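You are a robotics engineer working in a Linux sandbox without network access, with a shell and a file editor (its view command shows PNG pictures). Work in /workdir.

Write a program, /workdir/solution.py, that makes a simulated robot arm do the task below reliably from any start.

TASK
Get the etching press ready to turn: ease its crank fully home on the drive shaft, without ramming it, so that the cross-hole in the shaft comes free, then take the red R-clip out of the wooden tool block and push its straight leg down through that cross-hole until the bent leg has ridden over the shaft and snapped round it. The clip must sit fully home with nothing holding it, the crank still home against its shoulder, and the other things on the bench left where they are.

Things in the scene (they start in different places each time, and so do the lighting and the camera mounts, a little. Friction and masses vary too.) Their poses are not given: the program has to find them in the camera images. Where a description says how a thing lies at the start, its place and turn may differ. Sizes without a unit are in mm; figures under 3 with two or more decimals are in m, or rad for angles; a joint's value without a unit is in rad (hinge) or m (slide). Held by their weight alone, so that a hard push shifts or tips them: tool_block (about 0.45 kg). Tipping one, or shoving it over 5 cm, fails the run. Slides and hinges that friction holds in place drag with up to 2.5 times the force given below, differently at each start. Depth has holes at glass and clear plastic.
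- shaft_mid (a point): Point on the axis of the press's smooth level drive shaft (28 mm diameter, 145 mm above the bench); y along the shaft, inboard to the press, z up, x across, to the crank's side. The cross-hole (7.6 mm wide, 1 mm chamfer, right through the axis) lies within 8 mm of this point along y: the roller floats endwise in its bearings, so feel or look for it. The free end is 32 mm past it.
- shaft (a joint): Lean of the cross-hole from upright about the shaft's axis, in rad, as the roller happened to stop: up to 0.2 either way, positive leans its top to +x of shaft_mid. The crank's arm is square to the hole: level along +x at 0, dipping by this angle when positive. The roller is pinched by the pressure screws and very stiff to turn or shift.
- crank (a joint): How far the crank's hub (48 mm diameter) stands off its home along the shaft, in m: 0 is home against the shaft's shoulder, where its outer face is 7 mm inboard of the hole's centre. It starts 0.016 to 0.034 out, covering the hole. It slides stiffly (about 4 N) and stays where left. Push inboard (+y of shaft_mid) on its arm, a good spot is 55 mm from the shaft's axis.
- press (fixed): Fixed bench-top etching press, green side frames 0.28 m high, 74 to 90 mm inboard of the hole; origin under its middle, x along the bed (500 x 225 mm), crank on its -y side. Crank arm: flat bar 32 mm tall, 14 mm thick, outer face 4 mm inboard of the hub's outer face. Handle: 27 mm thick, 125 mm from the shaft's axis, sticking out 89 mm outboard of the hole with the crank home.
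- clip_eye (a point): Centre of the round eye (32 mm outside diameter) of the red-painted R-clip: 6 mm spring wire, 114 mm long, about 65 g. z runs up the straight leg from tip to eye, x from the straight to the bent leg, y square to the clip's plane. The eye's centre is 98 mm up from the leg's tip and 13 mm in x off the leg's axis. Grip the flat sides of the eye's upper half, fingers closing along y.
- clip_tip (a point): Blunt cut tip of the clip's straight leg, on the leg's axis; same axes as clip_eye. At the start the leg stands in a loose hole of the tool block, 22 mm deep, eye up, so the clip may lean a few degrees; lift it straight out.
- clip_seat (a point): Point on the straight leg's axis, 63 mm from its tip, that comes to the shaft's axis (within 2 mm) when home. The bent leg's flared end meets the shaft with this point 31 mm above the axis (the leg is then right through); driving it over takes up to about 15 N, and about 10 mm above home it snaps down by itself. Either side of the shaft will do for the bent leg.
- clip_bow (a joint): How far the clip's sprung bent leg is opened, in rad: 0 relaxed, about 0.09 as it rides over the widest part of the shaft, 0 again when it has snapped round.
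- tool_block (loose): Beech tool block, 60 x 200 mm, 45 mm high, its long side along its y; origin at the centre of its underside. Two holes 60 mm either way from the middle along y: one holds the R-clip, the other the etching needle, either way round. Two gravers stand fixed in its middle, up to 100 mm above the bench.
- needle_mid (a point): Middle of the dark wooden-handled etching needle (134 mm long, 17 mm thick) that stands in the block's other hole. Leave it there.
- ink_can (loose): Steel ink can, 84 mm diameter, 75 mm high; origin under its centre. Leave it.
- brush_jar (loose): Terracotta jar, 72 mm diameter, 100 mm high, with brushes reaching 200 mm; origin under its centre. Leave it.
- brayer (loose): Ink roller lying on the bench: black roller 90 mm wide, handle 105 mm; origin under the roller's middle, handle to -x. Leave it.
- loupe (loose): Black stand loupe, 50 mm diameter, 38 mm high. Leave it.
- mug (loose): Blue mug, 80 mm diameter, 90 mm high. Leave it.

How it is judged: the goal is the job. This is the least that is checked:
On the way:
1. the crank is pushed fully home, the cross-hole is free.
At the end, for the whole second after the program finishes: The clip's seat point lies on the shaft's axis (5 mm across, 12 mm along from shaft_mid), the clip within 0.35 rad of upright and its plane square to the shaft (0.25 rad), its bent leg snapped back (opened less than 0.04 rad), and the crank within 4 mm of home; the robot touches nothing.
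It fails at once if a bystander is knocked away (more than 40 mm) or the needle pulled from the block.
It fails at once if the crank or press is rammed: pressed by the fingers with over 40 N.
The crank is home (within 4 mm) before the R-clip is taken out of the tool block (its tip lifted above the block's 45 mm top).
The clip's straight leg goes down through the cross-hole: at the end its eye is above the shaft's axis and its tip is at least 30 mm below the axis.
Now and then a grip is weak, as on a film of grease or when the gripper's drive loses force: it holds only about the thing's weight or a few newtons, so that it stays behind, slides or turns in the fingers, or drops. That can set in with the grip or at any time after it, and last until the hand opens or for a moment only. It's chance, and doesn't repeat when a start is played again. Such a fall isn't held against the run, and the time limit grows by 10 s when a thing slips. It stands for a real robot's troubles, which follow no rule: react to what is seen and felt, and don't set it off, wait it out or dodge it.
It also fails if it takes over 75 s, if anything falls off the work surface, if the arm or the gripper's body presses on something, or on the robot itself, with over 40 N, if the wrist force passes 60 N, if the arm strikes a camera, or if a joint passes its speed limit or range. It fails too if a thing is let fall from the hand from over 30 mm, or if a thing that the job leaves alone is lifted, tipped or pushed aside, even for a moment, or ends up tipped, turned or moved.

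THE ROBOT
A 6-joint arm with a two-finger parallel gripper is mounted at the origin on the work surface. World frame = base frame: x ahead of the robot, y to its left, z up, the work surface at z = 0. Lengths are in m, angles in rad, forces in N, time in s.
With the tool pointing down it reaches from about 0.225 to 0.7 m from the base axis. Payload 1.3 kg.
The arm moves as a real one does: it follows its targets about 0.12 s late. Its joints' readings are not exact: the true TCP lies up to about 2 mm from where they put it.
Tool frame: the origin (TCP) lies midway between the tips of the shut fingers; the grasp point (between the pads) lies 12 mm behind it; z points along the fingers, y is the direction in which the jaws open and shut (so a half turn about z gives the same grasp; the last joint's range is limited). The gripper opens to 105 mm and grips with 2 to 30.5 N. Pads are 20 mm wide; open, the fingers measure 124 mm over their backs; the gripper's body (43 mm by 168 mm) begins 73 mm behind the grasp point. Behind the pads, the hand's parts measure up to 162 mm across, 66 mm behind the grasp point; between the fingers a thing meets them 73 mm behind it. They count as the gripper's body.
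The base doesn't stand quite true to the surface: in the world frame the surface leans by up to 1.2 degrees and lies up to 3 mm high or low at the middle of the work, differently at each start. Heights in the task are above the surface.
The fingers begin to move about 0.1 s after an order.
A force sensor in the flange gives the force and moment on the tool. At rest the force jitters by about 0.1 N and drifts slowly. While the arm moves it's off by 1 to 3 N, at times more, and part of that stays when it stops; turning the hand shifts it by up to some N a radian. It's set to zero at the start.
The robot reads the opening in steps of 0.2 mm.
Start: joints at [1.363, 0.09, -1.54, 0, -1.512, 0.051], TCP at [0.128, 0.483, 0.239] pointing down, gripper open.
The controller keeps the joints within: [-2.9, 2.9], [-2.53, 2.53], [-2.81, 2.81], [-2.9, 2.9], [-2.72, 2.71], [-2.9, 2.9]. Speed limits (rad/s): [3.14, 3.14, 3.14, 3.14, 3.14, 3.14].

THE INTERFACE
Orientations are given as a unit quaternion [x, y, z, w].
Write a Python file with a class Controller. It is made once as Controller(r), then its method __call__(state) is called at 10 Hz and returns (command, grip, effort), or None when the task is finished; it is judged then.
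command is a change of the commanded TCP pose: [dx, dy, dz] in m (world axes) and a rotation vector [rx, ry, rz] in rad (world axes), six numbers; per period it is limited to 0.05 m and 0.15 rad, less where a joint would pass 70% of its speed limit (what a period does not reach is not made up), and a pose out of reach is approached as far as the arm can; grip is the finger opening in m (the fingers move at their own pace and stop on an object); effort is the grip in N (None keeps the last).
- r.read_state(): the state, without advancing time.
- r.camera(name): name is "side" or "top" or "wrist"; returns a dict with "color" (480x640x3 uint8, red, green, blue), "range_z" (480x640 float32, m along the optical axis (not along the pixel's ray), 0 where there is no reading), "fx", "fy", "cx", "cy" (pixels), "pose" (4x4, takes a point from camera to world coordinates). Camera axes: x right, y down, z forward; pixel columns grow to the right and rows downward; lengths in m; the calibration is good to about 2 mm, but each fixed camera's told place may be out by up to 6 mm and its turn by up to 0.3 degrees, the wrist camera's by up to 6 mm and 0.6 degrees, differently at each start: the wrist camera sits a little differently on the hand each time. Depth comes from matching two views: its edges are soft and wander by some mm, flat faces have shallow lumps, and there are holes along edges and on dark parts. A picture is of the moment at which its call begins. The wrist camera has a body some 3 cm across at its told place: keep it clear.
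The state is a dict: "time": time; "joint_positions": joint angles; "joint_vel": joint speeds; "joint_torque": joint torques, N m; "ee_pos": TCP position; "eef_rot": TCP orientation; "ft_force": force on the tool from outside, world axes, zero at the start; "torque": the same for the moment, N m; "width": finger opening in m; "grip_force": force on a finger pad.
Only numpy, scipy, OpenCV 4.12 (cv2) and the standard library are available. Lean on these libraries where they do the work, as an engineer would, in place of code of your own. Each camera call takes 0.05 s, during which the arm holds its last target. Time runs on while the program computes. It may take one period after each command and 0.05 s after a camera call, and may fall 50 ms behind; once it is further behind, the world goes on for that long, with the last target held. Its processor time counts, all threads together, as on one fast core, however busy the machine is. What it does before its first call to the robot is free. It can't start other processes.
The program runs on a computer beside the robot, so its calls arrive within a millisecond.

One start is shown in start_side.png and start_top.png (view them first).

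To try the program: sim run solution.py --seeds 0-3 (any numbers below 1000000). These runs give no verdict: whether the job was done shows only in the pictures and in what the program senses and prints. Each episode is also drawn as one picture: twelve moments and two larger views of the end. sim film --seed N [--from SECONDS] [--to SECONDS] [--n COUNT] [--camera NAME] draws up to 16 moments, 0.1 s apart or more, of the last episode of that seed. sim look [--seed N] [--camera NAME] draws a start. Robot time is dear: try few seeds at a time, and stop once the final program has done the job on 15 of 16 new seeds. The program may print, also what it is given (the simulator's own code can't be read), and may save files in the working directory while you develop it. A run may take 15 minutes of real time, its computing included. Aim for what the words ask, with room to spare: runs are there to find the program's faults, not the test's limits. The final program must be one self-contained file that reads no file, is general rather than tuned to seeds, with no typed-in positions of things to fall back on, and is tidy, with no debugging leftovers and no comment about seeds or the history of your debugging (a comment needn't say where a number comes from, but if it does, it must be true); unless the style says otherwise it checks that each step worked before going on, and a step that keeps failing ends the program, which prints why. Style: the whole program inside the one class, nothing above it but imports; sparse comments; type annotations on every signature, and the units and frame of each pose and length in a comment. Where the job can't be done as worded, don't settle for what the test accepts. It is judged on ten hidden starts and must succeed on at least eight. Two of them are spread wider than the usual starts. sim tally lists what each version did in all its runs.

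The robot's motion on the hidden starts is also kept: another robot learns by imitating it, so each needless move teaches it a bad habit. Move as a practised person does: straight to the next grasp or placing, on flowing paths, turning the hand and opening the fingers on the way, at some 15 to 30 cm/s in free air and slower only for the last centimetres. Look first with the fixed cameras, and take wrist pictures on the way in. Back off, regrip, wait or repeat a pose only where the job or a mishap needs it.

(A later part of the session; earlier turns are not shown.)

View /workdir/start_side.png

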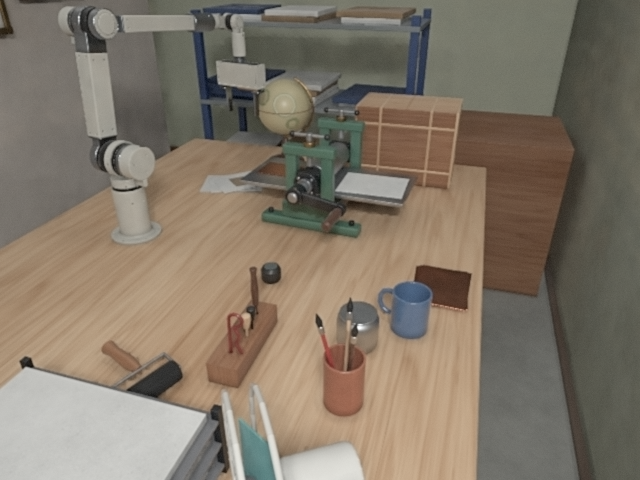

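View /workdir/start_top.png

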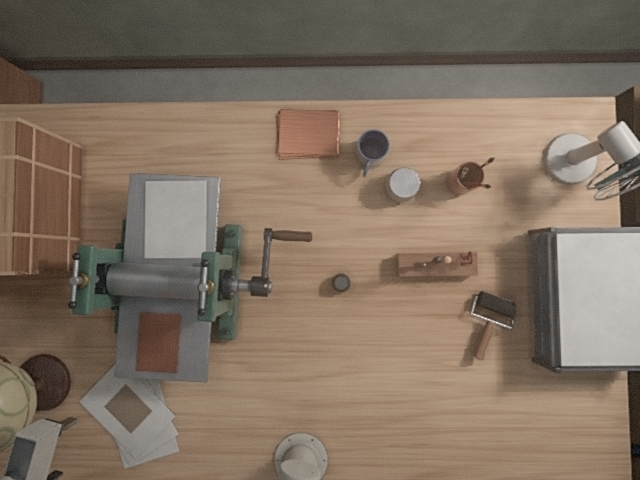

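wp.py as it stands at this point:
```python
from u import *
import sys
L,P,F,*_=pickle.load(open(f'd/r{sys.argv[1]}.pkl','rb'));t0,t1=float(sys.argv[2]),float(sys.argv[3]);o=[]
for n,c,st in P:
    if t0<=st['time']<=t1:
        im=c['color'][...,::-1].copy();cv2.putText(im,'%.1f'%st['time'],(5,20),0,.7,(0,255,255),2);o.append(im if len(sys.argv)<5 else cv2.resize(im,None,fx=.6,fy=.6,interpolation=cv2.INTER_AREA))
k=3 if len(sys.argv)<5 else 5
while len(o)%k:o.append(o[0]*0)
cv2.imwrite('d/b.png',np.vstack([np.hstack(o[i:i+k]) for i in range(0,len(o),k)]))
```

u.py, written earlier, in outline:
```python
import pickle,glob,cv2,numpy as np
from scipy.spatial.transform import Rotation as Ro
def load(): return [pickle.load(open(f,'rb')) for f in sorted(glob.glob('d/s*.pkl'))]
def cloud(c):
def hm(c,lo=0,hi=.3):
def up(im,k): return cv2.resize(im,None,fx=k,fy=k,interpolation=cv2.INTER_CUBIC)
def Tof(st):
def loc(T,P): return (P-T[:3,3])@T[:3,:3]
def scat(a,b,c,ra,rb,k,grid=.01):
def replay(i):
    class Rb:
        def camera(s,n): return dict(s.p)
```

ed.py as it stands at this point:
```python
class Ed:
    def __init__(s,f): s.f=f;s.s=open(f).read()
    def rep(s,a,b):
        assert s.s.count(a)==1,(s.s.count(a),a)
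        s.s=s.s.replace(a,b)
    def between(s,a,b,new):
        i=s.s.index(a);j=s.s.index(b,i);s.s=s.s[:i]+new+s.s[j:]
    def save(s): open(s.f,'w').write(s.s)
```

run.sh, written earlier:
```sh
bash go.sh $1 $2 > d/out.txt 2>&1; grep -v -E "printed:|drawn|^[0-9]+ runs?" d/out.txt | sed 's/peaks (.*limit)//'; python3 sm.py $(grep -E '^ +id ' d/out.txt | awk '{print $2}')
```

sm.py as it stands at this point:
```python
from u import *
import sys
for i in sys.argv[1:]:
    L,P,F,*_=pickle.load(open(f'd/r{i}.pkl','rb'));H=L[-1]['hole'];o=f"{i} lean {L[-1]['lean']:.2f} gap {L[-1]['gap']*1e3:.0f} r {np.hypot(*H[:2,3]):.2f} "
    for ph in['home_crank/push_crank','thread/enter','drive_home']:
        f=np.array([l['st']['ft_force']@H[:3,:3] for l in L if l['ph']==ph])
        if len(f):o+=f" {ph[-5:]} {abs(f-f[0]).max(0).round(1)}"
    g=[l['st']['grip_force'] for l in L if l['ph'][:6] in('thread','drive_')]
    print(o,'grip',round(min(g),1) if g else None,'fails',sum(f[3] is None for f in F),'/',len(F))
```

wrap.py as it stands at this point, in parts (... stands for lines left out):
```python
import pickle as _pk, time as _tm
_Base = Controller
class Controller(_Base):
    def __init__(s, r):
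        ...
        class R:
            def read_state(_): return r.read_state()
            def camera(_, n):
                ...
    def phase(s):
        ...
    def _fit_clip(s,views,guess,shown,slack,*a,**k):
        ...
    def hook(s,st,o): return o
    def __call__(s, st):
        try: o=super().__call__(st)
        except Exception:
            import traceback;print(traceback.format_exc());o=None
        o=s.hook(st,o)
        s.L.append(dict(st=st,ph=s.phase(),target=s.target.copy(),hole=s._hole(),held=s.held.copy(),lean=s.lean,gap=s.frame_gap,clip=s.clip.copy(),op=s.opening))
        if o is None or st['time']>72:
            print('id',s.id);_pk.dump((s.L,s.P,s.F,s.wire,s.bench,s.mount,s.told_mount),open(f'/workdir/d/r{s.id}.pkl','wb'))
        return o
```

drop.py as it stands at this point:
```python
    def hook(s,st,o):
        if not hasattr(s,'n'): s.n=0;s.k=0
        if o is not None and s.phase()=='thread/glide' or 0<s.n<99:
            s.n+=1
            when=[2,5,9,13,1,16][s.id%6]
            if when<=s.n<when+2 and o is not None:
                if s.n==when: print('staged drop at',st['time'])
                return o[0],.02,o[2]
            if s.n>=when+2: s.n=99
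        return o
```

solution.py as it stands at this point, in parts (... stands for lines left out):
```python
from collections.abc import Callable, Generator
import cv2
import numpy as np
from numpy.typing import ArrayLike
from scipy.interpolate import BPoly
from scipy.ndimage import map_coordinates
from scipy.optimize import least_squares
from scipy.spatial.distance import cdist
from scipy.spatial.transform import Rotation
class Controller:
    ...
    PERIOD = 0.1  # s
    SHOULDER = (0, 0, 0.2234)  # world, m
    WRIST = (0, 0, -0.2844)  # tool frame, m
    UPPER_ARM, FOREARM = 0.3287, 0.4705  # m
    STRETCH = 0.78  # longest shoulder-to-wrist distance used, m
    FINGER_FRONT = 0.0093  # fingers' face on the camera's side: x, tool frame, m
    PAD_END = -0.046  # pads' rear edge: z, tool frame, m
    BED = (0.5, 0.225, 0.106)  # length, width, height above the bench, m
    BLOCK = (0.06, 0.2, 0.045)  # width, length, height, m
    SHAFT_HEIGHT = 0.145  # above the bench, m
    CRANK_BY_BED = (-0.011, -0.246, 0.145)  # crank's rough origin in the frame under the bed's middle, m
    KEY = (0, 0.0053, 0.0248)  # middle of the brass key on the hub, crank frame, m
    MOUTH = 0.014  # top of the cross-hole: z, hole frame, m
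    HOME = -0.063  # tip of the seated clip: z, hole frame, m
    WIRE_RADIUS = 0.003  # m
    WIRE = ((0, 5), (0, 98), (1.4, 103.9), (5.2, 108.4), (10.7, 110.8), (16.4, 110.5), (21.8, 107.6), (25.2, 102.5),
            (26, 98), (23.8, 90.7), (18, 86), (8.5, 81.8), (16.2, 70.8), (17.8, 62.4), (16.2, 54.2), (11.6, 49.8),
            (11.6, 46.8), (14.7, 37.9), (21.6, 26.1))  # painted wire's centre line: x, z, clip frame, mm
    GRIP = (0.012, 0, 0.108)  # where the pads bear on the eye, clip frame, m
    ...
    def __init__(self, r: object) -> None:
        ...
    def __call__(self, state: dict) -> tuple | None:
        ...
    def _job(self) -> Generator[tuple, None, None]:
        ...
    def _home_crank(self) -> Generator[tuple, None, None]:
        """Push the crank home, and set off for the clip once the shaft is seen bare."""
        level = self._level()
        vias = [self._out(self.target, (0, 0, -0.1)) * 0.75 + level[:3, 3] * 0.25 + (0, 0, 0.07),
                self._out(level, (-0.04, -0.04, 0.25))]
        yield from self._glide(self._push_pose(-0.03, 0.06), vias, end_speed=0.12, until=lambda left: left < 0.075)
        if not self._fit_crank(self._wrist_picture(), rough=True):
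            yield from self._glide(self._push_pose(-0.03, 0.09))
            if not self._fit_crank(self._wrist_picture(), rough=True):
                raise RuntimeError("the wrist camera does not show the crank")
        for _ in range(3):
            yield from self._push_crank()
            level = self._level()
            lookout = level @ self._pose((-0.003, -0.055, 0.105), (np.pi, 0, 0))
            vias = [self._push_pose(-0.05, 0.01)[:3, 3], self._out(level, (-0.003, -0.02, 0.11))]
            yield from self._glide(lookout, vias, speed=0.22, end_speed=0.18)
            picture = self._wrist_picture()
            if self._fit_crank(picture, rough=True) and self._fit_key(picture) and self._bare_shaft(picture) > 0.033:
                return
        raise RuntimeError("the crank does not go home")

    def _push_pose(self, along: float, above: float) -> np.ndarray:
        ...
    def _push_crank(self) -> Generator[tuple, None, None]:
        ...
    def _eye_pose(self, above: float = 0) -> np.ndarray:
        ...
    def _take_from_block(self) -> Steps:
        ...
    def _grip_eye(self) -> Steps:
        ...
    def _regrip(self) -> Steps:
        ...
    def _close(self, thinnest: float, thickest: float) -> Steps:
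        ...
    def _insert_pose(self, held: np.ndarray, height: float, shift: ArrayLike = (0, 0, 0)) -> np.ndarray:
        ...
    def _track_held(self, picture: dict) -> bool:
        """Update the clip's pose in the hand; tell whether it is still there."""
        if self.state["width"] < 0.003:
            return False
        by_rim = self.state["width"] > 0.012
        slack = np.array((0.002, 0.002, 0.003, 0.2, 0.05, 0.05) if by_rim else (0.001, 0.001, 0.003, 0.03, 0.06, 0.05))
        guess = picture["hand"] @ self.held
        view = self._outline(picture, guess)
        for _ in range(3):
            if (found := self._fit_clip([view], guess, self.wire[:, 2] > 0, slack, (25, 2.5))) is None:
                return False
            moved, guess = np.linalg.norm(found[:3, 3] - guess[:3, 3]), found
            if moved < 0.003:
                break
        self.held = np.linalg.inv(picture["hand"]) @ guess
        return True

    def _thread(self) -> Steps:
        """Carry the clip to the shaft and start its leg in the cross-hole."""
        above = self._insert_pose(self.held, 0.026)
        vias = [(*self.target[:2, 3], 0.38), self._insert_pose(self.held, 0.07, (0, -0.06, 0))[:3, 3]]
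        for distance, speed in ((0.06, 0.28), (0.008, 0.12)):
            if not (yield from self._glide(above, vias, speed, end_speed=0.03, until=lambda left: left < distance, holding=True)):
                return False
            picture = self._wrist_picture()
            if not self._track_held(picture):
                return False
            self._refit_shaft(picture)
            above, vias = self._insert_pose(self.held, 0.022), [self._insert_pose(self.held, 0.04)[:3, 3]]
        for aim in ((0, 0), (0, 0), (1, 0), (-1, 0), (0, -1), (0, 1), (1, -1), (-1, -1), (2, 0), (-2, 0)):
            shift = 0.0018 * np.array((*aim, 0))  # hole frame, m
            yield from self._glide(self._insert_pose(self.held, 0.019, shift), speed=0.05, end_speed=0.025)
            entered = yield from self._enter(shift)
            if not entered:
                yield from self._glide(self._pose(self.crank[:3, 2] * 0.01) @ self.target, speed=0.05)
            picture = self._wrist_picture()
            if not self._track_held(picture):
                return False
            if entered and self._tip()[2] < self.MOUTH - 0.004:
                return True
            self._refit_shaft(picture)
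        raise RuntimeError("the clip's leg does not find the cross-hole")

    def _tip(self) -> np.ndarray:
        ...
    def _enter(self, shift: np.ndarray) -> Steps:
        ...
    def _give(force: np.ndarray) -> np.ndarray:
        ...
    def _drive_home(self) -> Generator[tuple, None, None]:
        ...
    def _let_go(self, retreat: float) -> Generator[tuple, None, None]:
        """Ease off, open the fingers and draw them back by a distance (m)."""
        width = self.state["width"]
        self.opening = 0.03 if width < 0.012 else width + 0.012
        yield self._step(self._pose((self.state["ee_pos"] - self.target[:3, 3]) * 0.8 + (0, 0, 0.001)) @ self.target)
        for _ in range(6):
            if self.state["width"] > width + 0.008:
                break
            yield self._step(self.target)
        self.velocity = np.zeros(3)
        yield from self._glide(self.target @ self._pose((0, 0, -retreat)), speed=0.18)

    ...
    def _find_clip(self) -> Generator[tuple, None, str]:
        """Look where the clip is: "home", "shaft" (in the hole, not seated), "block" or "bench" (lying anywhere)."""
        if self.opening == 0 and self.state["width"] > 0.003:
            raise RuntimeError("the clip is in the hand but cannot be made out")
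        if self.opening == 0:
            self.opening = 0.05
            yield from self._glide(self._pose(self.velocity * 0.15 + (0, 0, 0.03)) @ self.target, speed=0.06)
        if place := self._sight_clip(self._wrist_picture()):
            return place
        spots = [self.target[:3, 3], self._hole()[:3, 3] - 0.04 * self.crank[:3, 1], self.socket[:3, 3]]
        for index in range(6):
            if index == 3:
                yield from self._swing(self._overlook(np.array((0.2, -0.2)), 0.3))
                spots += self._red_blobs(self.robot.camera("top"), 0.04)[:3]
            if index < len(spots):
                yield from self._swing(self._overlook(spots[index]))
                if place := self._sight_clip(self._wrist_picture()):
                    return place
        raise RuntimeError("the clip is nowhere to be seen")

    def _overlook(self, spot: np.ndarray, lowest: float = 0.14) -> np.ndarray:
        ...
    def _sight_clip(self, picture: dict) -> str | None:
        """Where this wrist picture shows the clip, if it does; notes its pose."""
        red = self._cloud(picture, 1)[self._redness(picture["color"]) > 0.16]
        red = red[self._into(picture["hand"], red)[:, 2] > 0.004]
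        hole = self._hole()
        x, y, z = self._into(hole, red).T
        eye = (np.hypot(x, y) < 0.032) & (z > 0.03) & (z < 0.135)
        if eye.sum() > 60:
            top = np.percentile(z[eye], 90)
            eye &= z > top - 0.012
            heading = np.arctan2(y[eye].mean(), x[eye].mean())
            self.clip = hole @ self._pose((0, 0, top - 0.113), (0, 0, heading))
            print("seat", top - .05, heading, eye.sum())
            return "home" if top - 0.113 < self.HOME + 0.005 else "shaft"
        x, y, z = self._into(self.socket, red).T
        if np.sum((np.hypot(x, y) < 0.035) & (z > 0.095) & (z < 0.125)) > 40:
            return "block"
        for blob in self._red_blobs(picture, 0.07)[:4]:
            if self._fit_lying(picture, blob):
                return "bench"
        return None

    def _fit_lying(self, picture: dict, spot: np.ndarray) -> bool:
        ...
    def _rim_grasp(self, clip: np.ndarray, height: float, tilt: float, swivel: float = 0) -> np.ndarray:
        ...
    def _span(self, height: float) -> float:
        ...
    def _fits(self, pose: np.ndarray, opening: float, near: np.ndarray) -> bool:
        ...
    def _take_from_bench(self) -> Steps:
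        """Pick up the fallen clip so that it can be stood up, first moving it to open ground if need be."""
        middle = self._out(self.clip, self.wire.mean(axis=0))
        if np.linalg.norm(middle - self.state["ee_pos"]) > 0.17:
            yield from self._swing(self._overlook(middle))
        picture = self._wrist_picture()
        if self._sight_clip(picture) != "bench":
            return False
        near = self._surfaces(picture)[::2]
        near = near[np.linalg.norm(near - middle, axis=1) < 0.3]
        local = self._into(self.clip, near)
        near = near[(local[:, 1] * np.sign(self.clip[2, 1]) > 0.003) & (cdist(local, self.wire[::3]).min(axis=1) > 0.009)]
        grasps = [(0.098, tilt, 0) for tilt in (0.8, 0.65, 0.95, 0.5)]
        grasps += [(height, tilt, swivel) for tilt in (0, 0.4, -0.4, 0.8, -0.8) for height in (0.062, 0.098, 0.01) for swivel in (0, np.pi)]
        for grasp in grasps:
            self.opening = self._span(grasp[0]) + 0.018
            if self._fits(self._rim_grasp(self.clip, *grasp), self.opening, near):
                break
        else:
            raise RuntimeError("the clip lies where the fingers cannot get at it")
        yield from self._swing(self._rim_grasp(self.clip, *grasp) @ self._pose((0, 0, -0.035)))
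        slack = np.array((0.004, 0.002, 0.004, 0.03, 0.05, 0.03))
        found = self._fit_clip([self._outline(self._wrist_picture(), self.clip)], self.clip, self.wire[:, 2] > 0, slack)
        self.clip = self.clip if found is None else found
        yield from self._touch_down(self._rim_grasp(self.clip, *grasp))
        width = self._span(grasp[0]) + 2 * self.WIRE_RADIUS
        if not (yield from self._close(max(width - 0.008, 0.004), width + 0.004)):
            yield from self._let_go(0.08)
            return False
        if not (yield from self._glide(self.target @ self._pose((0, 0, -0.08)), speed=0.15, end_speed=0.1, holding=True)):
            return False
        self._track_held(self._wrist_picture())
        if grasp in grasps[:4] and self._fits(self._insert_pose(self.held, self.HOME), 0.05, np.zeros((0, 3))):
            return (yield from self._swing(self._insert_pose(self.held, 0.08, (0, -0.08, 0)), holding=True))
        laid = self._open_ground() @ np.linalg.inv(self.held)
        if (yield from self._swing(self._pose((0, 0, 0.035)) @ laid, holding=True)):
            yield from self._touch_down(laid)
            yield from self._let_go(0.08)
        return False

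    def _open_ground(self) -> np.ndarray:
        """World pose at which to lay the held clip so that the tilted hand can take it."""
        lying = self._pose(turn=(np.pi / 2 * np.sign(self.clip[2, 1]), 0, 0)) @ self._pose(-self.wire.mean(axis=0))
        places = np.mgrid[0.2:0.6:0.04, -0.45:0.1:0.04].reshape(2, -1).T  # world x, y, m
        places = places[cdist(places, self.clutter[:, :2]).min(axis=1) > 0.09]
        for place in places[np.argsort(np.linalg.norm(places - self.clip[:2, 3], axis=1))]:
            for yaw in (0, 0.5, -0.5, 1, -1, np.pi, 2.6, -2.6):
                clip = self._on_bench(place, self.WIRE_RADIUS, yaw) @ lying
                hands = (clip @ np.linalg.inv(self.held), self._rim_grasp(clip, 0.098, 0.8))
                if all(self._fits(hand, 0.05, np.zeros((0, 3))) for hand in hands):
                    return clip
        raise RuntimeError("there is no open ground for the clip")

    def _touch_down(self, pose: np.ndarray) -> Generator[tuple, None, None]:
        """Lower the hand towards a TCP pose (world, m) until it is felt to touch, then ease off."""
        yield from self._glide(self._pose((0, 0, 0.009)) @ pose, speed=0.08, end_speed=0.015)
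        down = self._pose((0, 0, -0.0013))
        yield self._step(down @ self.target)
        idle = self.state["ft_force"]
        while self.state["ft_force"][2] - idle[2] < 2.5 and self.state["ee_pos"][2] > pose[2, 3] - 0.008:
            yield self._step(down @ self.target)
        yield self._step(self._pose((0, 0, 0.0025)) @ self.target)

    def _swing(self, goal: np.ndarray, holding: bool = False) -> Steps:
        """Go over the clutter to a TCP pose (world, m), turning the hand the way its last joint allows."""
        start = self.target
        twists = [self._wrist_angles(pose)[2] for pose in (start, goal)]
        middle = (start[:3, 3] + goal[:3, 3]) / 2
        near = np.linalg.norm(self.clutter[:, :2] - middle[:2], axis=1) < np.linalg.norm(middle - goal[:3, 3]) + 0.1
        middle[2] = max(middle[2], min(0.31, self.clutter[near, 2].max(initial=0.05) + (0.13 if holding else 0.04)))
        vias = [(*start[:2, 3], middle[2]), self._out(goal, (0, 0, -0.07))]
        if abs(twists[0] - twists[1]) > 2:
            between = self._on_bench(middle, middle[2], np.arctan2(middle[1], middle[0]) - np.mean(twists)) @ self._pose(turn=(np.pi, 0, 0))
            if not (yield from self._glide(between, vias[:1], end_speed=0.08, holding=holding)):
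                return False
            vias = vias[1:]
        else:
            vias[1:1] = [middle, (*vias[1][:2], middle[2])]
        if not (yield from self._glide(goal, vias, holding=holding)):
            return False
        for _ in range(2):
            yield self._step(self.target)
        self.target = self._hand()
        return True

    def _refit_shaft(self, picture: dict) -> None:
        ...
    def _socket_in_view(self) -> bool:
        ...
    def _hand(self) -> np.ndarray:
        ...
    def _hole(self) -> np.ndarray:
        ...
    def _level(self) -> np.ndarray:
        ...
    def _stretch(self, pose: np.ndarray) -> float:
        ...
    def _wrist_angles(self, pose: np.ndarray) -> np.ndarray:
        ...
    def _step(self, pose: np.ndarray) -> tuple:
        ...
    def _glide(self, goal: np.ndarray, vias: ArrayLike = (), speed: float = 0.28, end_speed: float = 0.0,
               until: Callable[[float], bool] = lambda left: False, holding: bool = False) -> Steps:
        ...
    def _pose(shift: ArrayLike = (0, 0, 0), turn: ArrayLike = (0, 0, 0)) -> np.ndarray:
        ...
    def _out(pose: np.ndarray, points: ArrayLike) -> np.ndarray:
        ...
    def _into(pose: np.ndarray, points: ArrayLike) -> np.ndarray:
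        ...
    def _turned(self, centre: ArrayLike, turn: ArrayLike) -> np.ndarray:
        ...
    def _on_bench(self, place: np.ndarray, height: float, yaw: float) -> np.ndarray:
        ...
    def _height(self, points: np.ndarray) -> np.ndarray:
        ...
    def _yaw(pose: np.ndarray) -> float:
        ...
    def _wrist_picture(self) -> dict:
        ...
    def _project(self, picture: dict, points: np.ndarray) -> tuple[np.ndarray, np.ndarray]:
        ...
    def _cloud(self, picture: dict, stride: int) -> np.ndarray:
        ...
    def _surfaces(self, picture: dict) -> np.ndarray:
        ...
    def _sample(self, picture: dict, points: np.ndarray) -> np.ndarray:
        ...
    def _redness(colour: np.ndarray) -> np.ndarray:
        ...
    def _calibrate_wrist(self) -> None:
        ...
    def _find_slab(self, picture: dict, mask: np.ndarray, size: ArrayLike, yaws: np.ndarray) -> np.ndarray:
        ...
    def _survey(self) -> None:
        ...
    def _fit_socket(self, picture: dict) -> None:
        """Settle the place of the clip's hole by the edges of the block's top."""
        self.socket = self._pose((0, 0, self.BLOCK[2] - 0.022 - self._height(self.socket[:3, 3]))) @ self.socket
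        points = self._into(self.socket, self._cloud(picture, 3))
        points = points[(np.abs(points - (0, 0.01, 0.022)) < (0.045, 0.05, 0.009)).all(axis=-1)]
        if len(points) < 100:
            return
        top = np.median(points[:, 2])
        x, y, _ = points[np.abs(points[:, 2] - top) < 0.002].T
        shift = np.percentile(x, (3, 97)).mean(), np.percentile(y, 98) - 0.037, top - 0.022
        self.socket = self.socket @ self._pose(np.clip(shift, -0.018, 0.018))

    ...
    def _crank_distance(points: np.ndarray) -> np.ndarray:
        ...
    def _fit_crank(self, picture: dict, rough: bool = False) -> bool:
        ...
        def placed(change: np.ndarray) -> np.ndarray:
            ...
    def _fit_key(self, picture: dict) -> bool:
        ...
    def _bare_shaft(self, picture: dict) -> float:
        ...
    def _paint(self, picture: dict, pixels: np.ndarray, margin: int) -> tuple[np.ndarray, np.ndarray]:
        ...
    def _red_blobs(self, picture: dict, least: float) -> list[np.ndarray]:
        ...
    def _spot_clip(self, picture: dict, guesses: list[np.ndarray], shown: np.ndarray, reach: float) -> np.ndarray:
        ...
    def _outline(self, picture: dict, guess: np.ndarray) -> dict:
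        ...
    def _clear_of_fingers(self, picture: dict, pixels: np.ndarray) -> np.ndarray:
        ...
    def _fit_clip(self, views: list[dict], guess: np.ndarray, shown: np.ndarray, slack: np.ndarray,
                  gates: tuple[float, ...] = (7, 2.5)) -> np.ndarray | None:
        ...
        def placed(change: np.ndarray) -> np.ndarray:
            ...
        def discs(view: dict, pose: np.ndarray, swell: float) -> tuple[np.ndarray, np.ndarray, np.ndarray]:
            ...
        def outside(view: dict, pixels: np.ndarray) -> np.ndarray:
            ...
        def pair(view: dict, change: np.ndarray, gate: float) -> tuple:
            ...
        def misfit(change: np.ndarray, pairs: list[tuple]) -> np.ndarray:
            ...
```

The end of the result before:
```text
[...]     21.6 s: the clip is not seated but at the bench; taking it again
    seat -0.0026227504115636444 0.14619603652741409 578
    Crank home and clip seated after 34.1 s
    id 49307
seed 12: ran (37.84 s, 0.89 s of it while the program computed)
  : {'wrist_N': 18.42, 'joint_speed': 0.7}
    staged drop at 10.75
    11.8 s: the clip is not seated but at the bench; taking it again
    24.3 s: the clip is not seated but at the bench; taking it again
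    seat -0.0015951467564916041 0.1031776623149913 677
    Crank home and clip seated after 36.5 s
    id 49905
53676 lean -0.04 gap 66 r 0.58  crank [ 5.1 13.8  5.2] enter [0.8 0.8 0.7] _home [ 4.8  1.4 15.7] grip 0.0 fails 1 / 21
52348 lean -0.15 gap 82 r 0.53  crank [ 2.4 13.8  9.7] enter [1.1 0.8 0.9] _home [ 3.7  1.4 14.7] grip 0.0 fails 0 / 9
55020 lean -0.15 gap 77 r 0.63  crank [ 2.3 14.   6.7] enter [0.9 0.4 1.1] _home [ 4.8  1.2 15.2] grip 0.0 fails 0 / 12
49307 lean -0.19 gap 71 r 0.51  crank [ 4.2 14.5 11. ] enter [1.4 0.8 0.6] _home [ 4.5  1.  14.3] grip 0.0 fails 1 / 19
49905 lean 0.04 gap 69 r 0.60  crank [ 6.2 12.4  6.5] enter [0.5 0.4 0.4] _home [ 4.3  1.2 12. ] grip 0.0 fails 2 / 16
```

```bash
cd /workdir; python3 wp.py 53676 9 60 s; python3 lg.py 53676 20 29 | grep -v ^fit | awk 'NR%2==0' | sed 's/tip.*F/F/'; python3 - <<'E'
from u import *
for i in(49905,49307,53676):
    L=pickle.load(open(f'd/r{i}.pkl','rb'))[0]
    for a,l in zip(L,L[1:]):
        s=l['st']
        if abs(s['joint_vel']).max()>1.8 or np.linalg.norm(s['ft_force']-a['st']['ft_force'])>9:print(i,round(s['time'],1),l['ph'],s['joint_positions'].round(2),s['joint_vel'].round(1),s['ft_force'].round(0))
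    print(np.abs([l['st']['joint_positions'] for l in L]).max(0))
E
cp pics/$(ls -t pics | grep _8.png | head -1) d/f.png
```

View /workdir/d/b.png

```text
20.01 ake_from_bench/swing/glide v 24 tcp-143.6 -446.0  95.3 F 10.1  6.6 -0.6 w22.1 g30
20.21 ake_from_bench/swing/glide v 23 tcp-181.6 -420.5  89.9 F  8.5  8.2 -1.7 w22.1 g30
20.41 ake_from_bench/swing/glide v 23 tcp-213.9 -400.0  63.6 F  6.0  8.4  0.1 w22.1 g30
20.61 ake_from_bench/swing/glide v 24 tcp-236.3 -386.7  24.5 F  7.8  8.9 -0.6 w22.1 g30
20.81 ake_from_bench/swing/glide v 22 tcp-248.9 -379.3 -18.5 F  5.9 10.0 -1.1 w22.1 g30
21.01 ake_from_bench/swing/glide v 20 tcp-254.8 -376.3 -59.2 F  5.4  8.8  0.1 w22.1 g30
21.21 ake_from_bench/swing/glide v 12 tcp-258.2 -375.5 -86.9 F  7.7  8.3 -1.1 w22.1 g30
21.41 take_from_bench/swing      v  3 tcp-260.8 -374.2 -98.1 F  6.6  9.4 -1.2 w22.1 g30
21.61 rom_bench/touch_down/glide v  1 tcp-260.9 -374.3-100.1 F  5.8  9.3 -1.1 w22.1 g30
21.81 rom_bench/touch_down/glide v  8 tcp-262.2 -374.6-114.3 F  6.9  9.6 -1.3 w22.1 g30
22.01 take_from_bench/touch_down v  4 tcp-263.1 -374.4-126.5 F  6.8  9.3 -1.2 w22.1 g30
22.21 take_from_bench/touch_down v  1 tcp-262.6 -374.8-129.0 F  6.0  8.8 -0.8 w22.1 g30
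22.41 take_from_bench/touch_down v  1 tcp-262.7 -374.7-131.6 F  6.1  9.5 -0.6 w22.1 g30
22.61 take_from_bench/let_go     v  0 tcp-262.5 -374.9-132.6 F  4.6 11.3  6.9 w22.1 g34
22.81 ke_from_bench/let_go/glide v  4 tcp-266.9 -374.3-132.0 F-11.4 15.8 27.0 w31.4 g13
23.01 ke_from_bench/let_go/glide v  3 tcp-266.4 -373.3-129.9 F  6.5  9.8 -2.1 w34.0 g0
23.21 ke_from_bench/let_go/glide v 18 tcp-262.0 -373.4-100.1 F  5.8  9.5 -0.6 w34.0 g0
23.41 ke_from_bench/let_go/glide v 14 tcp-257.3 -374.2 -69.3 F  6.2  9.0 -0.1 w34.0 g0
24.13 ake_from_bench/swing/glide v  1 tcp-253.8 -374.2 -52.5 F  6.0  8.7 -1.1 w34.0 g0
24.33 ake_from_bench/swing/glide v 15 tcp-251.2 -373.5 -31.3 F  6.0  8.3 -0.7 w43.8 g0
24.53 ake_from_bench/swing/glide v 19 tcp-248.7 -355.3   1.0 F  6.2  8.7 -0.9 w43.9 g0
24.73 ake_from_bench/swing/glide v 19 tcp-246.5 -319.8   4.5 F  5.8  9.0 -3.2 w43.9 g0
24.93 ake_from_bench/swing/glide v 17 tcp-245.1 -297.0 -22.2 F  5.9 10.8 -3.1 w43.9 g0
25.13 ake_from_bench/swing/glide v 19 tcp-245.7 -298.7 -59.4 F  6.0  8.3 -4.8 w43.9 g0
25.33 ake_from_bench/swing/glide v 13 tcp-247.0 -312.4 -86.3 F  7.3  9.6 -5.0 w43.9 g0
25.53 take_from_bench/swing      v  6 tcp-251.3 -321.1 -99.0 F  6.1  9.9 -5.2 w43.9 g0
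25.78 rom_bench/touch_down/glide v  1 tcp-253.2 -322.6-102.1 F  6.5  9.3 -4.1 w43.9 g0
25.98 rom_bench/touch_down/glide v  8 tcp-256.6 -332.9-111.8 F  6.7  9.5 -3.6 w43.9 g0
26.18 take_from_bench/touch_down v  6 tcp-258.1 -344.4-119.3 F  6.0  9.3 -4.7 w43.9 g0
26.38 take_from_bench/touch_down v  1 tcp-257.1 -346.1-120.5 F  6.4  9.3 -4.3 w43.9 g0
26.58 take_from_bench/touch_down v  1 tcp-256.6 -346.0-122.8 F  6.0  9.5 -5.1 w43.9 g0
26.78 take_from_bench/touch_down v  1 tcp-256.6 -346.1-125.5 F  5.8  9.9 -4.5 w43.9 g0
26.98 take_from_bench/close      v  0 tcp-256.5 -346.4-126.5 F  3.0 14.3  3.1 w43.9 g4
27.18 take_from_bench/close      v  1 tcp-255.6 -346.4-126.4 F  6.1  9.6 -2.4 w29.9 g17
27.38 take_from_bench/close      v  1 tcp-255.6 -346.6-125.7 F  6.3  9.4  2.8 w2.6 g18
27.58 take_from_bench/let_go     v  0 tcp-255.4 -346.9-124.8 F  6.4  9.4  2.7 w0.4 g5
27.78 ke_from_bench/let_go/glide v  1 tcp-256.0 -346.4-125.2 F  6.1  9.1 -4.6 w14.6 g0
27.98 ke_from_bench/let_go/glide v  6 tcp-256.6 -341.7-120.3 F  5.4  8.4 -4.5 w29.7 g0
28.18 ke_from_bench/let_go/glide v 17 tcp-251.4 -320.3 -99.1 F  5.4  8.6 -3.6 w29.9 g0
28.38 ke_from_bench/let_go/glide v 13 tcp-248.5 -298.5 -79.9 F  5.6  9.4 -5.5 w29.9 g0
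49905 5.5 home_crank/glide [ 0.05  0.6  -1.13  0.35 -1.42 -0.08] [ 0. -0. -0. -0. -0.  0.] [ 4. -2. -2.]
49905 25.6 take_from_bench/swing/glide [ 0.15 -0.06 -1.9  -0.38 -0.97  0.9 ] [ 0.8 -1.1 -1.7 -1.6  1.   1.8] [2. 3. 3.]
49905 25.7 take_from_bench/swing/glide [ 0.23 -0.15 -2.06 -0.55 -0.88  1.1 ] [ 0.7 -0.6 -1.5 -1.8  0.8  2.1] [ 0.  2. -1.]
49905 25.8 take_from_bench/swing/glide [ 0.3  -0.19 -2.19 -0.74 -0.81  1.32] [ 0.5 -0.1 -1.1 -1.9  0.6  2.2] [1. 3. 1.]
49905 25.9 take_from_bench/swing/glide [ 0.33 -0.18 -2.28 -0.92 -0.75  1.53] [ 0.2  0.3 -0.7 -1.7  0.5  2. ] [1. 3. 1.]
49905 35.0 drive_home [-0.14  0.61 -1.14  0.74 -1.64  1.31] [-0.   0.1 -0.1 -0.   0.1 -0.1] [2. 2. 1.]
49905 35.9 let_go/glide [-0.14  0.62 -1.16  0.74 -1.63  1.29] [ 0.  0. -0. -0. -0.  0.] [2. 2. 0.]
[1.3625 0.722  2.4025 1.5544 1.962  2.287 ]
49307 5.0 home_crank/glide [ 0.1   0.32 -1.47  0.35 -1.34 -0.05] [ 0.  -0.1 -0.  -0.1 -0.   0. ] [ 2. -2. -2.]
49307 23.3 take_from_bench/swing/glide [ 0.28 -0.31 -2.25 -0.6  -0.87  1.19] [ 0.6 -0.4 -1.2 -1.7  0.7  1.9] [-3.  4. -2.]
49307 23.4 take_from_bench/swing/glide [ 0.34 -0.34 -2.35 -0.77 -0.81  1.38] [ 0.4 -0.  -0.9 -1.7  0.5  1.9] [-4.  5. -2.]
49307 33.5 let_go/glide [-0.14  0.22 -1.69  0.81 -1.41  0.99] [ 0.  0. -0. -0. -0.  0.] [-1.  0.  0.]
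[1.3625 0.8063 2.4847 1.4478 1.933  2.0576]
53676 5.7 home_crank/glide [ 0.07  0.57 -1.17  0.35 -1.43 -0.09] [ 0.  -0.1 -0.  -0.  -0.  -0. ] [ 1.  1. -4.]
53676 22.8 take_from_bench/let_go/glide [-0.6   0.27 -1.88 -0.07 -1.08  1.01] [-0.  -0.  -0.  -0.  -0.1 -0. ] [-14.  14.  27.]
53676 22.9 take_from_bench/let_go/glide [-0.6   0.26 -1.88 -0.07 -1.08  1.01] [-0. -0. -0.  0.  0.  0.] [-11.  13.  17.]
53676 23.0 take_from_bench/let_go/glide [-0.6   0.26 -1.88 -0.06 -1.08  1.01] [ 0.  -0.1  0.   0.  -0.2  0. ] [ 5. 11. -2.]
53676 24.7 take_from_bench/swing/glide [-0.25 -0.16 -2.09 -0.46 -1.18  1.5 ] [ 1.1 -0.4 -0.9 -1.4  0.3  1.8] [ 5. 10. -3.]
53676 24.8 take_from_bench/swing/glide [-0.15 -0.18 -2.17 -0.59 -1.16  1.68] [ 0.9  0.  -0.8 -1.3  0.2  1.8] [ 4. 10. -1.]
53676 27.4 take_from_bench/close [-0.14  0.17 -2.27 -1.05 -0.97  2.16] [-0. -0. -0. -0. -0.  0.] [ 5. 10.  3.]
53676 31.4 take_from_bench/glide [-0.14  0.22 -2.22 -0.96 -1.07  2.24] [-0. -0. -0. -0. -0. -0.] [8. 9. 0.]
53676 38.2 drive_home [-0.12  0.56 -1.22  0.74 -1.64  1.18] [ 0.   0.1 -0.1 -0.   0.1 -0.1] [ 9.  7. -2.]
53676 38.9 let_go/glide [-0.12  0.58 -1.22  0.74 -1.63  1.17] [ 0.  0. -0.  0.  0.  0.] [4. 7. 3.]
[1.3625 0.873  2.3339 1.0539 1.9304 2.4007]
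```

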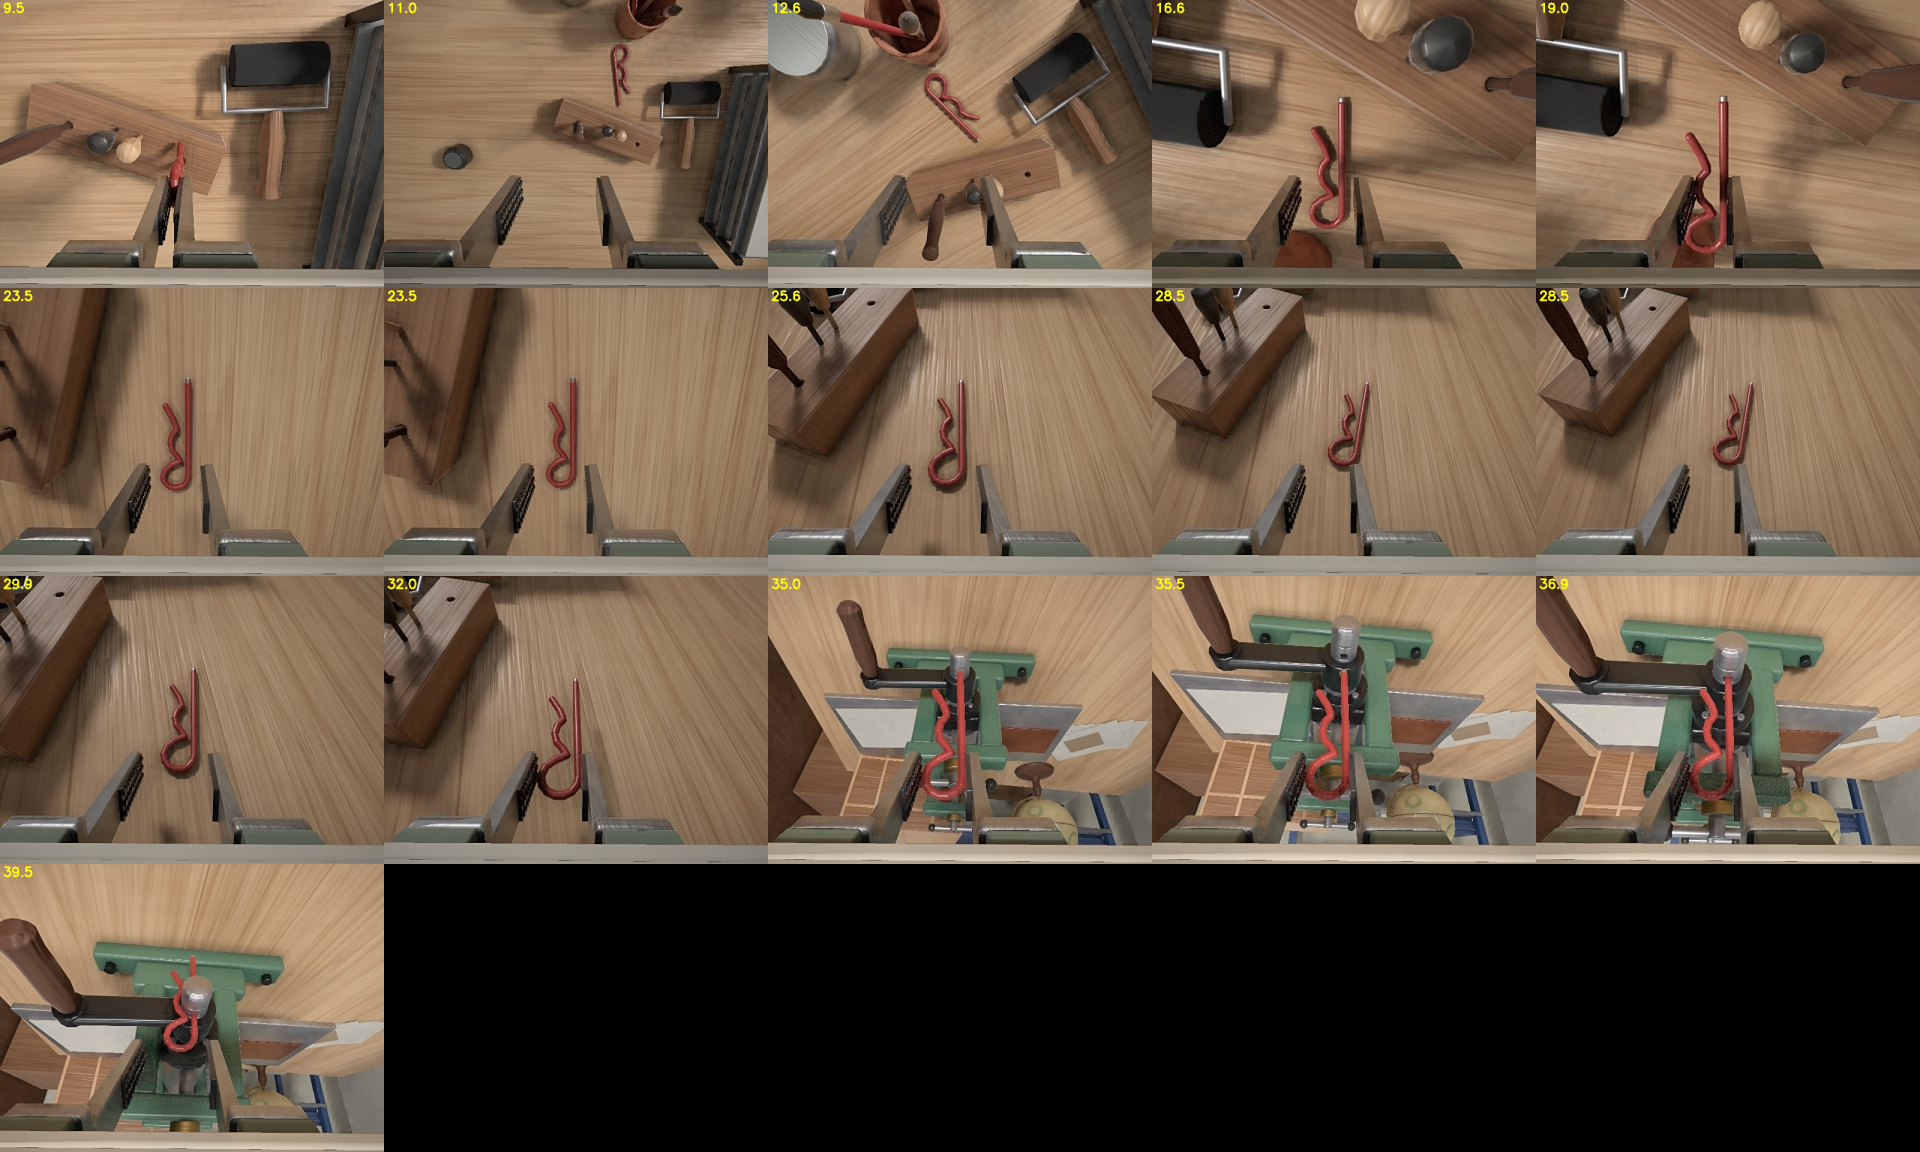

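```bash
cd /workdir; python3 - <<'E'
from ed import Ed
t=Ed('top.py');p=Ed('perc.py')
t.rep('''        yield self._step(self._pose((self.state["ee_pos"] - self.target[:3, 3]) * 0.8 + (0, 0, 0.001)) @ self.target)
''','''        yield self._step(self._pose((0, 0, 0.0025)) @ self.target)
''')
t.rep("for tilt in (0.8, 0.65, 0.95, 0.5)]","for tilt in (0.65, 0.8, 0.5, 0.95)]")
t.rep("self._rim_grasp(clip, 0.098, 0.8))","self._rim_grasp(clip, 0.098, 0.65))")
t.rep("self._glide(between, vias[:1], end_speed","self._glide(between, vias[:1], 0.2, end_speed")
t.rep("self._glide(goal, vias, holding=holding)","self._glide(goal, vias, 0.2, holding=holding)")
t.rep('''(25, 2.5))) is None:
                return False
''','''(25, 2.5))) is None:
                break
''')
t.rep('''        if self.opening == 0 and self.state["width"] > 0.003:
            raise RuntimeError("the clip is in the hand but cannot be made out")
''','')
t.rep("shift = 0.0018 *","shift = 0.0024 *")
t.rep('''            print("seat", top - .05, heading, eye.sum())
''','')
t.rep("(z > 0.03) & (z < 0.135)","(z > 0.04) & (z < 0.135)")
t.save();p.save()
w=Ed('wrap.py')
w.rep("    def hook(","""    def _sight_clip(s,p):
        o=super()._sight_clip(p)
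        if o in('home','shaft'): print(o,'seat mm',round(1e3*s._into(s._hole(),s._out(s.clip,(0,0,.063)))[2],1))
        return o
    def hook(""")
w.rep("            print('id'","            s.robot.camera('top');print('id'")
w.save()
E
cat top.py perc.py > solution.py; cat > v.py <<'E'
from u import *
from solution import Controller
import itertools,cv2
from scipy.spatial.distance import cdist
def boxd(P,lo,hi):
    q=np.maximum(np.array(lo)-P,P-np.array(hi));return (np.linalg.norm(np.maximum(q,0),axis=1)+np.minimum(q.max(1),0)).min()
def handd(T,P,w=.105):
    Q=loc(T,P);return min(boxd(Q,(-.01,-w/2-.012,-.085),(.01,w/2+.012,0)),boxd(Q,(-.022,-.084,-.16),(.022,.084,-.08)),boxd(Q,(0,-.02,-.17),(.087,.027,-.128)),boxd(Q,(-.04,-.04,-.3),(.04,.04,-.15)))
def grid(lo,hi): return np.array(list(itertools.product(*[np.linspace(a,b,max(2,int((b-a)/.012))) for a,b in zip(lo,hi)])))
press=np.vstack([grid((-.072,y,-.1),(.072,y+.035,.104)) for y in(.067,.34)]+[grid((-.06,y+.008,.1),(.06,y+.025,.141)) for y in(.067,.34)])
res=[]
for x,y,yaw in itertools.product((.36,.5,.68),(-.12,.03,.18),(-.4,0,.4)):
    c=Controller(None);c.crank=c._pose((x,y,.145),(0,0,yaw));c.target=c._pose((.128,.483,.239),(0,0,1.312))@c._pose(turn=(np.pi,0,0));c.state=dict(ft_force=np.zeros(3),width=0)
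    P=c._out(c.crank,press+(0,.016,0));g=c._home_crank();d=[];st=[];W=[]
    try:
        for o in g: d.append(handd(c.target,P,.105 if len(d)<4 else 0));st.append(c._stretch(c.target))
    except AttributeError: pass
    res.append((round(min(d)*1e3),x,y,yaw,round(max(st),3),len(d)))
print(sorted(res)[:8],max(r[4] for r in res))
# logged runs: clearances, socket agreement, survey margin, tracking
for f in sorted(glob.glob('d/r*.pkl')):
    i=f[3:-4];c,L,P,pic=replay(i);F=pickle.load(open(f,'rb'))[2]
    if not F: continue
    H=L[-1]['hole'];sock=c.socket.copy();needle=c._out(sock,[(0,-.12,z) for z in np.arange(.03,.14,.01)]);hd=c._out(H,[(.125,y,0) for y in np.arange(-.089,.01,.01)])
    car=[l for l in L if l['ph']=='thread/glide'];dn=min(cdist(c._out(Tof(l['st'])@l['held'],c.wire[::8]),needle).min() for l in car)-.012;dh=min(cdist(c._out(Tof(l['st'])@l['held'],c.wire[::8]),hd).min() for l in car)-.017
    c._fit_crank(pic(2),True);c._fit_socket(pic(4));tip=c._into(c.socket,F[1][3][:3,3])*1e3
    out=[]
    k=[k for k,p in enumerate(P) if abs(p[2]['time']-F[3][0])<.01][0] if len(F)>3 else None
    if k and F[3][3] is not None and abs(P[k][2]['width']-.005)<.002:
        p=pic(k);true=np.linalg.inv(p['hand'])@F[3][3]
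        for turn,slide in[(.1,0),(-.1,0),(.25,0),(-.25,0),(0,.008),(-.1,.008),(0,-.01)]:
            c.held=true@c._pose((0,0,slide))@c._turned(c.GRIP,(0,turn,0));c._track_held(p);e=c._into(true,c.held[:3,3])*1e3;out.append('%.1f/%.1f'%(e[0],e[2]))
    print(i,'needle %.0f handle %.0f'%(dn*1e3,dh*1e3),'sock',(c._into(sock,c.socket[:3,3])*1e3).round(0),tip.round(1),'yaw',round(c._yaw(np.linalg.inv(sock)@F[1][3]),2),*out)
c,L,P,pic=replay(51396);p=P[1][1];Hh=c._height(c._cloud(p,1));print('rack',np.nanmedian(Hh[260:350,560:630]))
E
OMP_NUM_THREADS=1 python3 v.py
```

```text
[(-3, 0.36, 0.18, 0.4, 0.583, 18), (8, 0.36, 0.03, 0.4, 0.582, 22), (23, 0.68, -0.12, 0.4, 0.788, 33), (25, 0.5, -0.12, 0.4, 0.681, 29), (28, 0.36, -0.12, 0.4, 0.581, 27), (29, 0.5, -0.12, 0, 0.646, 29), (29, 0.68, 0.03, 0.4, 0.788, 29), (30, 0.36, -0.12, 0, 0.581, 27)] 0.788
48110 needle 107 handle 102 sock [-0. -0. -1.] [-2.1 -0.5  2. ] yaw -0.0 -0.0/0.2 -0.0/-0.0 -1.0/0.7 -0.1/0.1 -0.0/0.6 0.0/0.7 -0.1/-0.4
49307 needle 104 handle 102 sock [ 4. -1.  1.] [ 0.7 -4.   2.6] yaw -0.16 -2.9/-7.1 -5.2/-9.8 -3.4/-8.7 -3.2/-8.8 -2.3/-5.6 -3.7/-5.2 -4.4/-12.8
49525 needle 17 handle 102 sock [ 5. -4. -9.] [0.8 4.2 0.6] yaw -2.91 0.0/0.3 -0.0/0.2 -1.4/1.4 -0.0/0.2 0.1/0.5 -0.0/0.6 -0.0/-0.1
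49905 needle 47 handle 104 sock [-1.  4.  1.] [-0.7 -0.5  3.3] yaw -2.75
50297 needle 96 handle 101 sock [-5. -9. -7.] [-0.9  0.5  3.5] yaw -0.22 0.0/-0.1 0.0/-0.1 -0.6/0.6 0.0/-0.2 0.1/0.2 0.1/0.4 0.0/-0.5
50644 needle 30 handle 103 sock [ 0.  0. -0.] [ 0.4 -0.8  1. ] yaw -3.11 0.1/0.4 0.1/0.2 -0.9/1.5 0.1/0.1 0.1/0.6 0.2/0.7 0.0/0.1
51203 needle 89 handle 99 sock [-1.  7. -4.] [-0.1  0.8  0.7] yaw -2.68 0.0/0.0 0.0/0.0 -0.6/0.6 0.0/0.1 0.0/0.3 0.0/0.4 0.0/-0.2
51396 needle 49 handle 103 sock [ 4. -2. -8.] [-0.1  0.3  2.6] yaw -2.87 -0.1/0.1 -0.0/0.1 -0.7/1.0 -0.1/-0.1 -0.1/0.3 -0.1/0.4 -0.1/-0.2
51701 needle 91 handle 101 sock [  3. -15.  -5.] [-0.6 -0.1  2.3] yaw -0.18 -0.0/0.2 -0.1/0.2 -0.5/0.8 -0.1/-0.2 -0.1/0.3 -0.0/0.4 -0.2/-0.0
52348 needle 81 handle 101 sock [-7. -7. -1.] [-0.3 -0.3  2.1] yaw -0.11
53676 needle 61 handle 100 sock [-0.  0. -4.] [0.2 2.7 1.8] yaw -2.8
55020 needle 108 handle 101 sock [-2. -0. -1.] [0.8 0.3 3.3] yaw 0.37
55112 needle 108 handle 99 sock [-0.  3. -5.] [-0.2 -2.6 -0.8] yaw 0.35 -0.0/0.1 0.0/-0.2 -2.0/1.1 -0.1/-0.5 0.0/0.2 0.0/0.2 -0.1/-0.4
rack 0.125488158221349
```

```bash
cd /workdir; python3 - <<'E'
from ed import Ed
t=Ed('top.py');p=Ed('perc.py')
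t.rep('''        vias = [self._out(self.target, (0, 0, -0.1)) * 0.75 + level[:3, 3] * 0.25 + (0, 0, 0.07),
                self._out(level, (-0.04, -0.04, 0.25))]''','''        vias = [(*(0.85 * self.target[:2, 3] + 0.15 * level[:2, 3]), 0.39), self._out(level, (-0.09, -0.06, 0.25))]''')
t.rep('''        vias = [(*self.target[:2, 3], 0.38), self''','''        past_needle = (self.crank - self.socket)[:3, 3] @ self.socket[:3, 1] < 0
        vias = [(*self.target[:2, 3], 0.41 if past_needle else 0.35), self''')
p.rep("(0, 0.01, 0.022)) < (0.045, 0.05, 0.009)","(0, 0.02, 0.022)) < (0.05, 0.05, 0.009)")
p.rep("-0.018, 0.018","-0.025, 0.025")
t.save();p.save()
E
cat top.py perc.py > solution.py; sed -n '1,/^print(sorted/p' v.py > v2.py; python3 v2.py
cat > weak.py <<'E'
    def _refit_shaft(s,p):
        super()._refit_shaft(p)
        if s.id%3!=0: s.crank=s.crank@s._pose(((.003,0,0),(0,.003,0))[s.id%3-1]);print('staged hole error',s.id%3)
    def hook(s,st,o):
        if not hasattr(s,'n'): s.n=0
        ph=s.phase()
        if s.n==0 and ph=='thread/enter' and s.id%3==0: s.n=1;print('staged low effort')
        if s.n==1 and ph.startswith('let_go'): s.n=2
        return (o[0],o[1],2.) if s.n==1 and o else o
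E
bash run.sh 13-16 weak.py | uniq
```

```text
[(-4, 0.36, 0.18, 0.4, 0.585, 19), (21, 0.36, 0.03, 0.4, 0.583, 23), (26, 0.68, -0.12, 0.4, 0.788, 33), (29, 0.5, -0.12, 0.4, 0.671, 29), (32, 0.36, -0.12, 0.4, 0.582, 27), (34, 0.68, 0.03, 0.4, 0.788, 30), (35, 0.36, -0.12, 0, 0.582, 27), (37, 0.5, -0.12, 0, 0.645, 30)] 0.788
seed 13: ran (15.03 s, 0.23 s of it while the program computed)
  : {'wrist_N': 18.67, 'joint_speed': 0.28}
    staged hole error 1
    home seat mm 0.3
    Crank home and clip seated after 13.6 s
    id 54511
seed 14: ran (14.32 s, 0.23 s of it while the program computed)
  : {'wrist_N': 21.36, 'joint_speed': 0.37}
    staged hole error 2
    home seat mm -0.4
    Crank home and clip seated after 12.9 s
    id 51551
seed 15: ran (17.47 s, 0.23 s of it while the program computed)
  : {'wrist_N': 20.96, 'joint_speed': 0.39}
    staged hole error 2
    home seat mm -0.8
    Crank home and clip seated after 16.1 s
    id 49889
seed 16: ran (14.72 s, 0.22 s of it while the program computed)
  : {'wrist_N': 17.69, 'joint_speed': 0.29}
    staged hole error 1
    home seat mm -0.4
    Crank home and clip seated after 13.3 s
    id 51082
54511 lean 0.09 gap 76 r 0.58  crank [ 5.4 13.7  7.1] enter [1.5 0.8 2.6] _home [ 3.1  2.8 14.5] grip 30.0 fails 0 / 6
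51551 lean -0.14 gap 73 r 0.47  crank [ 3.2 13.3  8.9] enter [1.2 1.  0.6] _home [ 5.5  0.8 15.5] grip 30.0 fails 0 / 7
49889 lean -0.14 gap 78 r 0.46  crank [ 2.7 10.3 11.5] enter [0.9 1.  5.4] _home [ 4.8  1.9 14.6] grip 30.0 fails 0 / 7
51082 lean -0.04 gap 72 r 0.60  crank [ 4.6 13.2  4.7] enter [1.7 0.5 0.3] _home [ 3.8  4.1 16.2] grip 29.9 fails 0 / 6
```

```bash
cd /workdir; sed -i 's/\.003/.0055/g' weak.py; bash run.sh 13-14 weak.py | uniq; sed 's/s.id%3!=0/False/; s/ and s.id%3==0//' weak.py > weak2.py; bash run.sh 17-18 weak2.py
```

```text
seed 13: stopped at 55.68 s: the program stopped with an error, or used up its computing time (55.68 s, 5.63 s of it while the program computed)
  : {'wrist_N': 19.06, 'joint_speed': 0.3}
    Traceback (most recent call last):
      File "/workdir/dev.py", line 972, in __call__
        s.robot.camera('top');print('id',s.id);_pk.dump((s.L,s.P,s.F,s.wire,s.bench,s.mount,s.told_mount),open(f'/workdir/d/r{s.id}.pkl','wb'))
                                               ~~~~~~~~^^^^^^^^^^^^^^^^^^^^^^^^^^^^^^^^^^^^^^^^^^^^^^^^^^^^^^^^^^^^^^^^^^^^^^^^^^^^^^^^^^^^^^^^
    OSError: [Errno 27] File too large
    staged hole error 1
    16.4 s: the clip is not seated but at the bench; taking it again
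    22.2 s: the clip is not seated but at the bench; taking it again
    28.8 s: the clip is not seated but at the bench; taking it again
    35.4 s: the clip is not seated but at the bench; taking it again
    42.1 s: the clip is not seated but at the bench; taking it again
    48.7 s: the clip is not seated but at the bench; taking it again
    55.4 s: the clip is not seated but at the bench; taking it again
    Stopped at 55.4 s: the clip could not be seated
    id 54511
seed 14: stopped at 72.23 s: the program stopped with an error, or used up its computing time (72.23 s, 2.67 s of it while the program computed)
  : {'wrist_N': 27.74, 'joint_speed': 0.49}
    Traceback (most recent call last):
      File "/workdir/dev.py", line 972, in __call__
        s.robot.camera('top');print('id',s.id);_pk.dump((s.L,s.P,s.F,s.wire,s.bench,s.mount,s.told_mount),open(f'/workdir/d/r{s.id}.pkl','wb'))
                                               ~~~~~~~~^^^^^^^^^^^^^^^^^^^^^^^^^^^^^^^^^^^^^^^^^^^^^^^^^^^^^^^^^^^^^^^^^^^^^^^^^^^^^^^^^^^^^^^^
    OSError: [Errno 27] File too large
    staged hole error 2
    25.1 s: the clip is not seated but at the bench; taking it again
    35.2 s: the clip is not seated but at the bench; taking it again
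    46.5 s: the clip is not seated but at the bench; taking it again
    57.8 s: the clip is not seated but at the bench; taking it again
    staged hole error 2
    id 51551
seed 17: ran (19.26 s, 0.21 s of it while the program computed)
  : {'wrist_N': 21.32, 'joint_speed': 0.44}
    staged low effort
    shaft seat mm 28.0
    14.1 s: the clip is not seated but at the shaft; taking it again
    home seat mm -0.1
    Crank home and clip seated after 17.9 s
    id 52846
seed 18: ran (19.48 s, 0.23 s of it while the program computed)
  : {'wrist_N': 18.76, 'joint_speed': 0.45}
    staged low effort
    shaft seat mm 29.3
    14.4 s: the clip is not seated but at the shaft; taking it again
    home seat mm -0.3
    Crank home and clip seated after 18.1 s
    id 49554
52846 lean -0.03 gap 73 r 0.46  crank [ 5.5 13.8  7.4] enter [0.6 0.6 0.9] _home [ 4.5  4.2 17.1] grip 2.0 fails 0 / 7
49554 lean -0.11 gap 84 r 0.43  crank [ 3.3 14.2  7.1] enter [0.7 0.5 0.6] _home [ 4.   2.1 13.4] grip 2.0 fails 0 / 6
Traceback (most recent call last):
  File "/workdir/sm.py", line 4, in <module>
    L,P,F,*_=pickle.load(open(f'd/r{i}.pkl','rb'));H=L[-1]['hole'];o=f"{i} lean {L[-1]['lean']:.2f} gap {L[-1]['gap']*1e3:.0f} r {np.hypot(*H[:2,3]):.2f} "
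             ~~~~~~~~~~~^^^^^^^^^^^^^^^^^^^^^^^^^^
_pickle.UnpicklingError: pickle data was truncated
```

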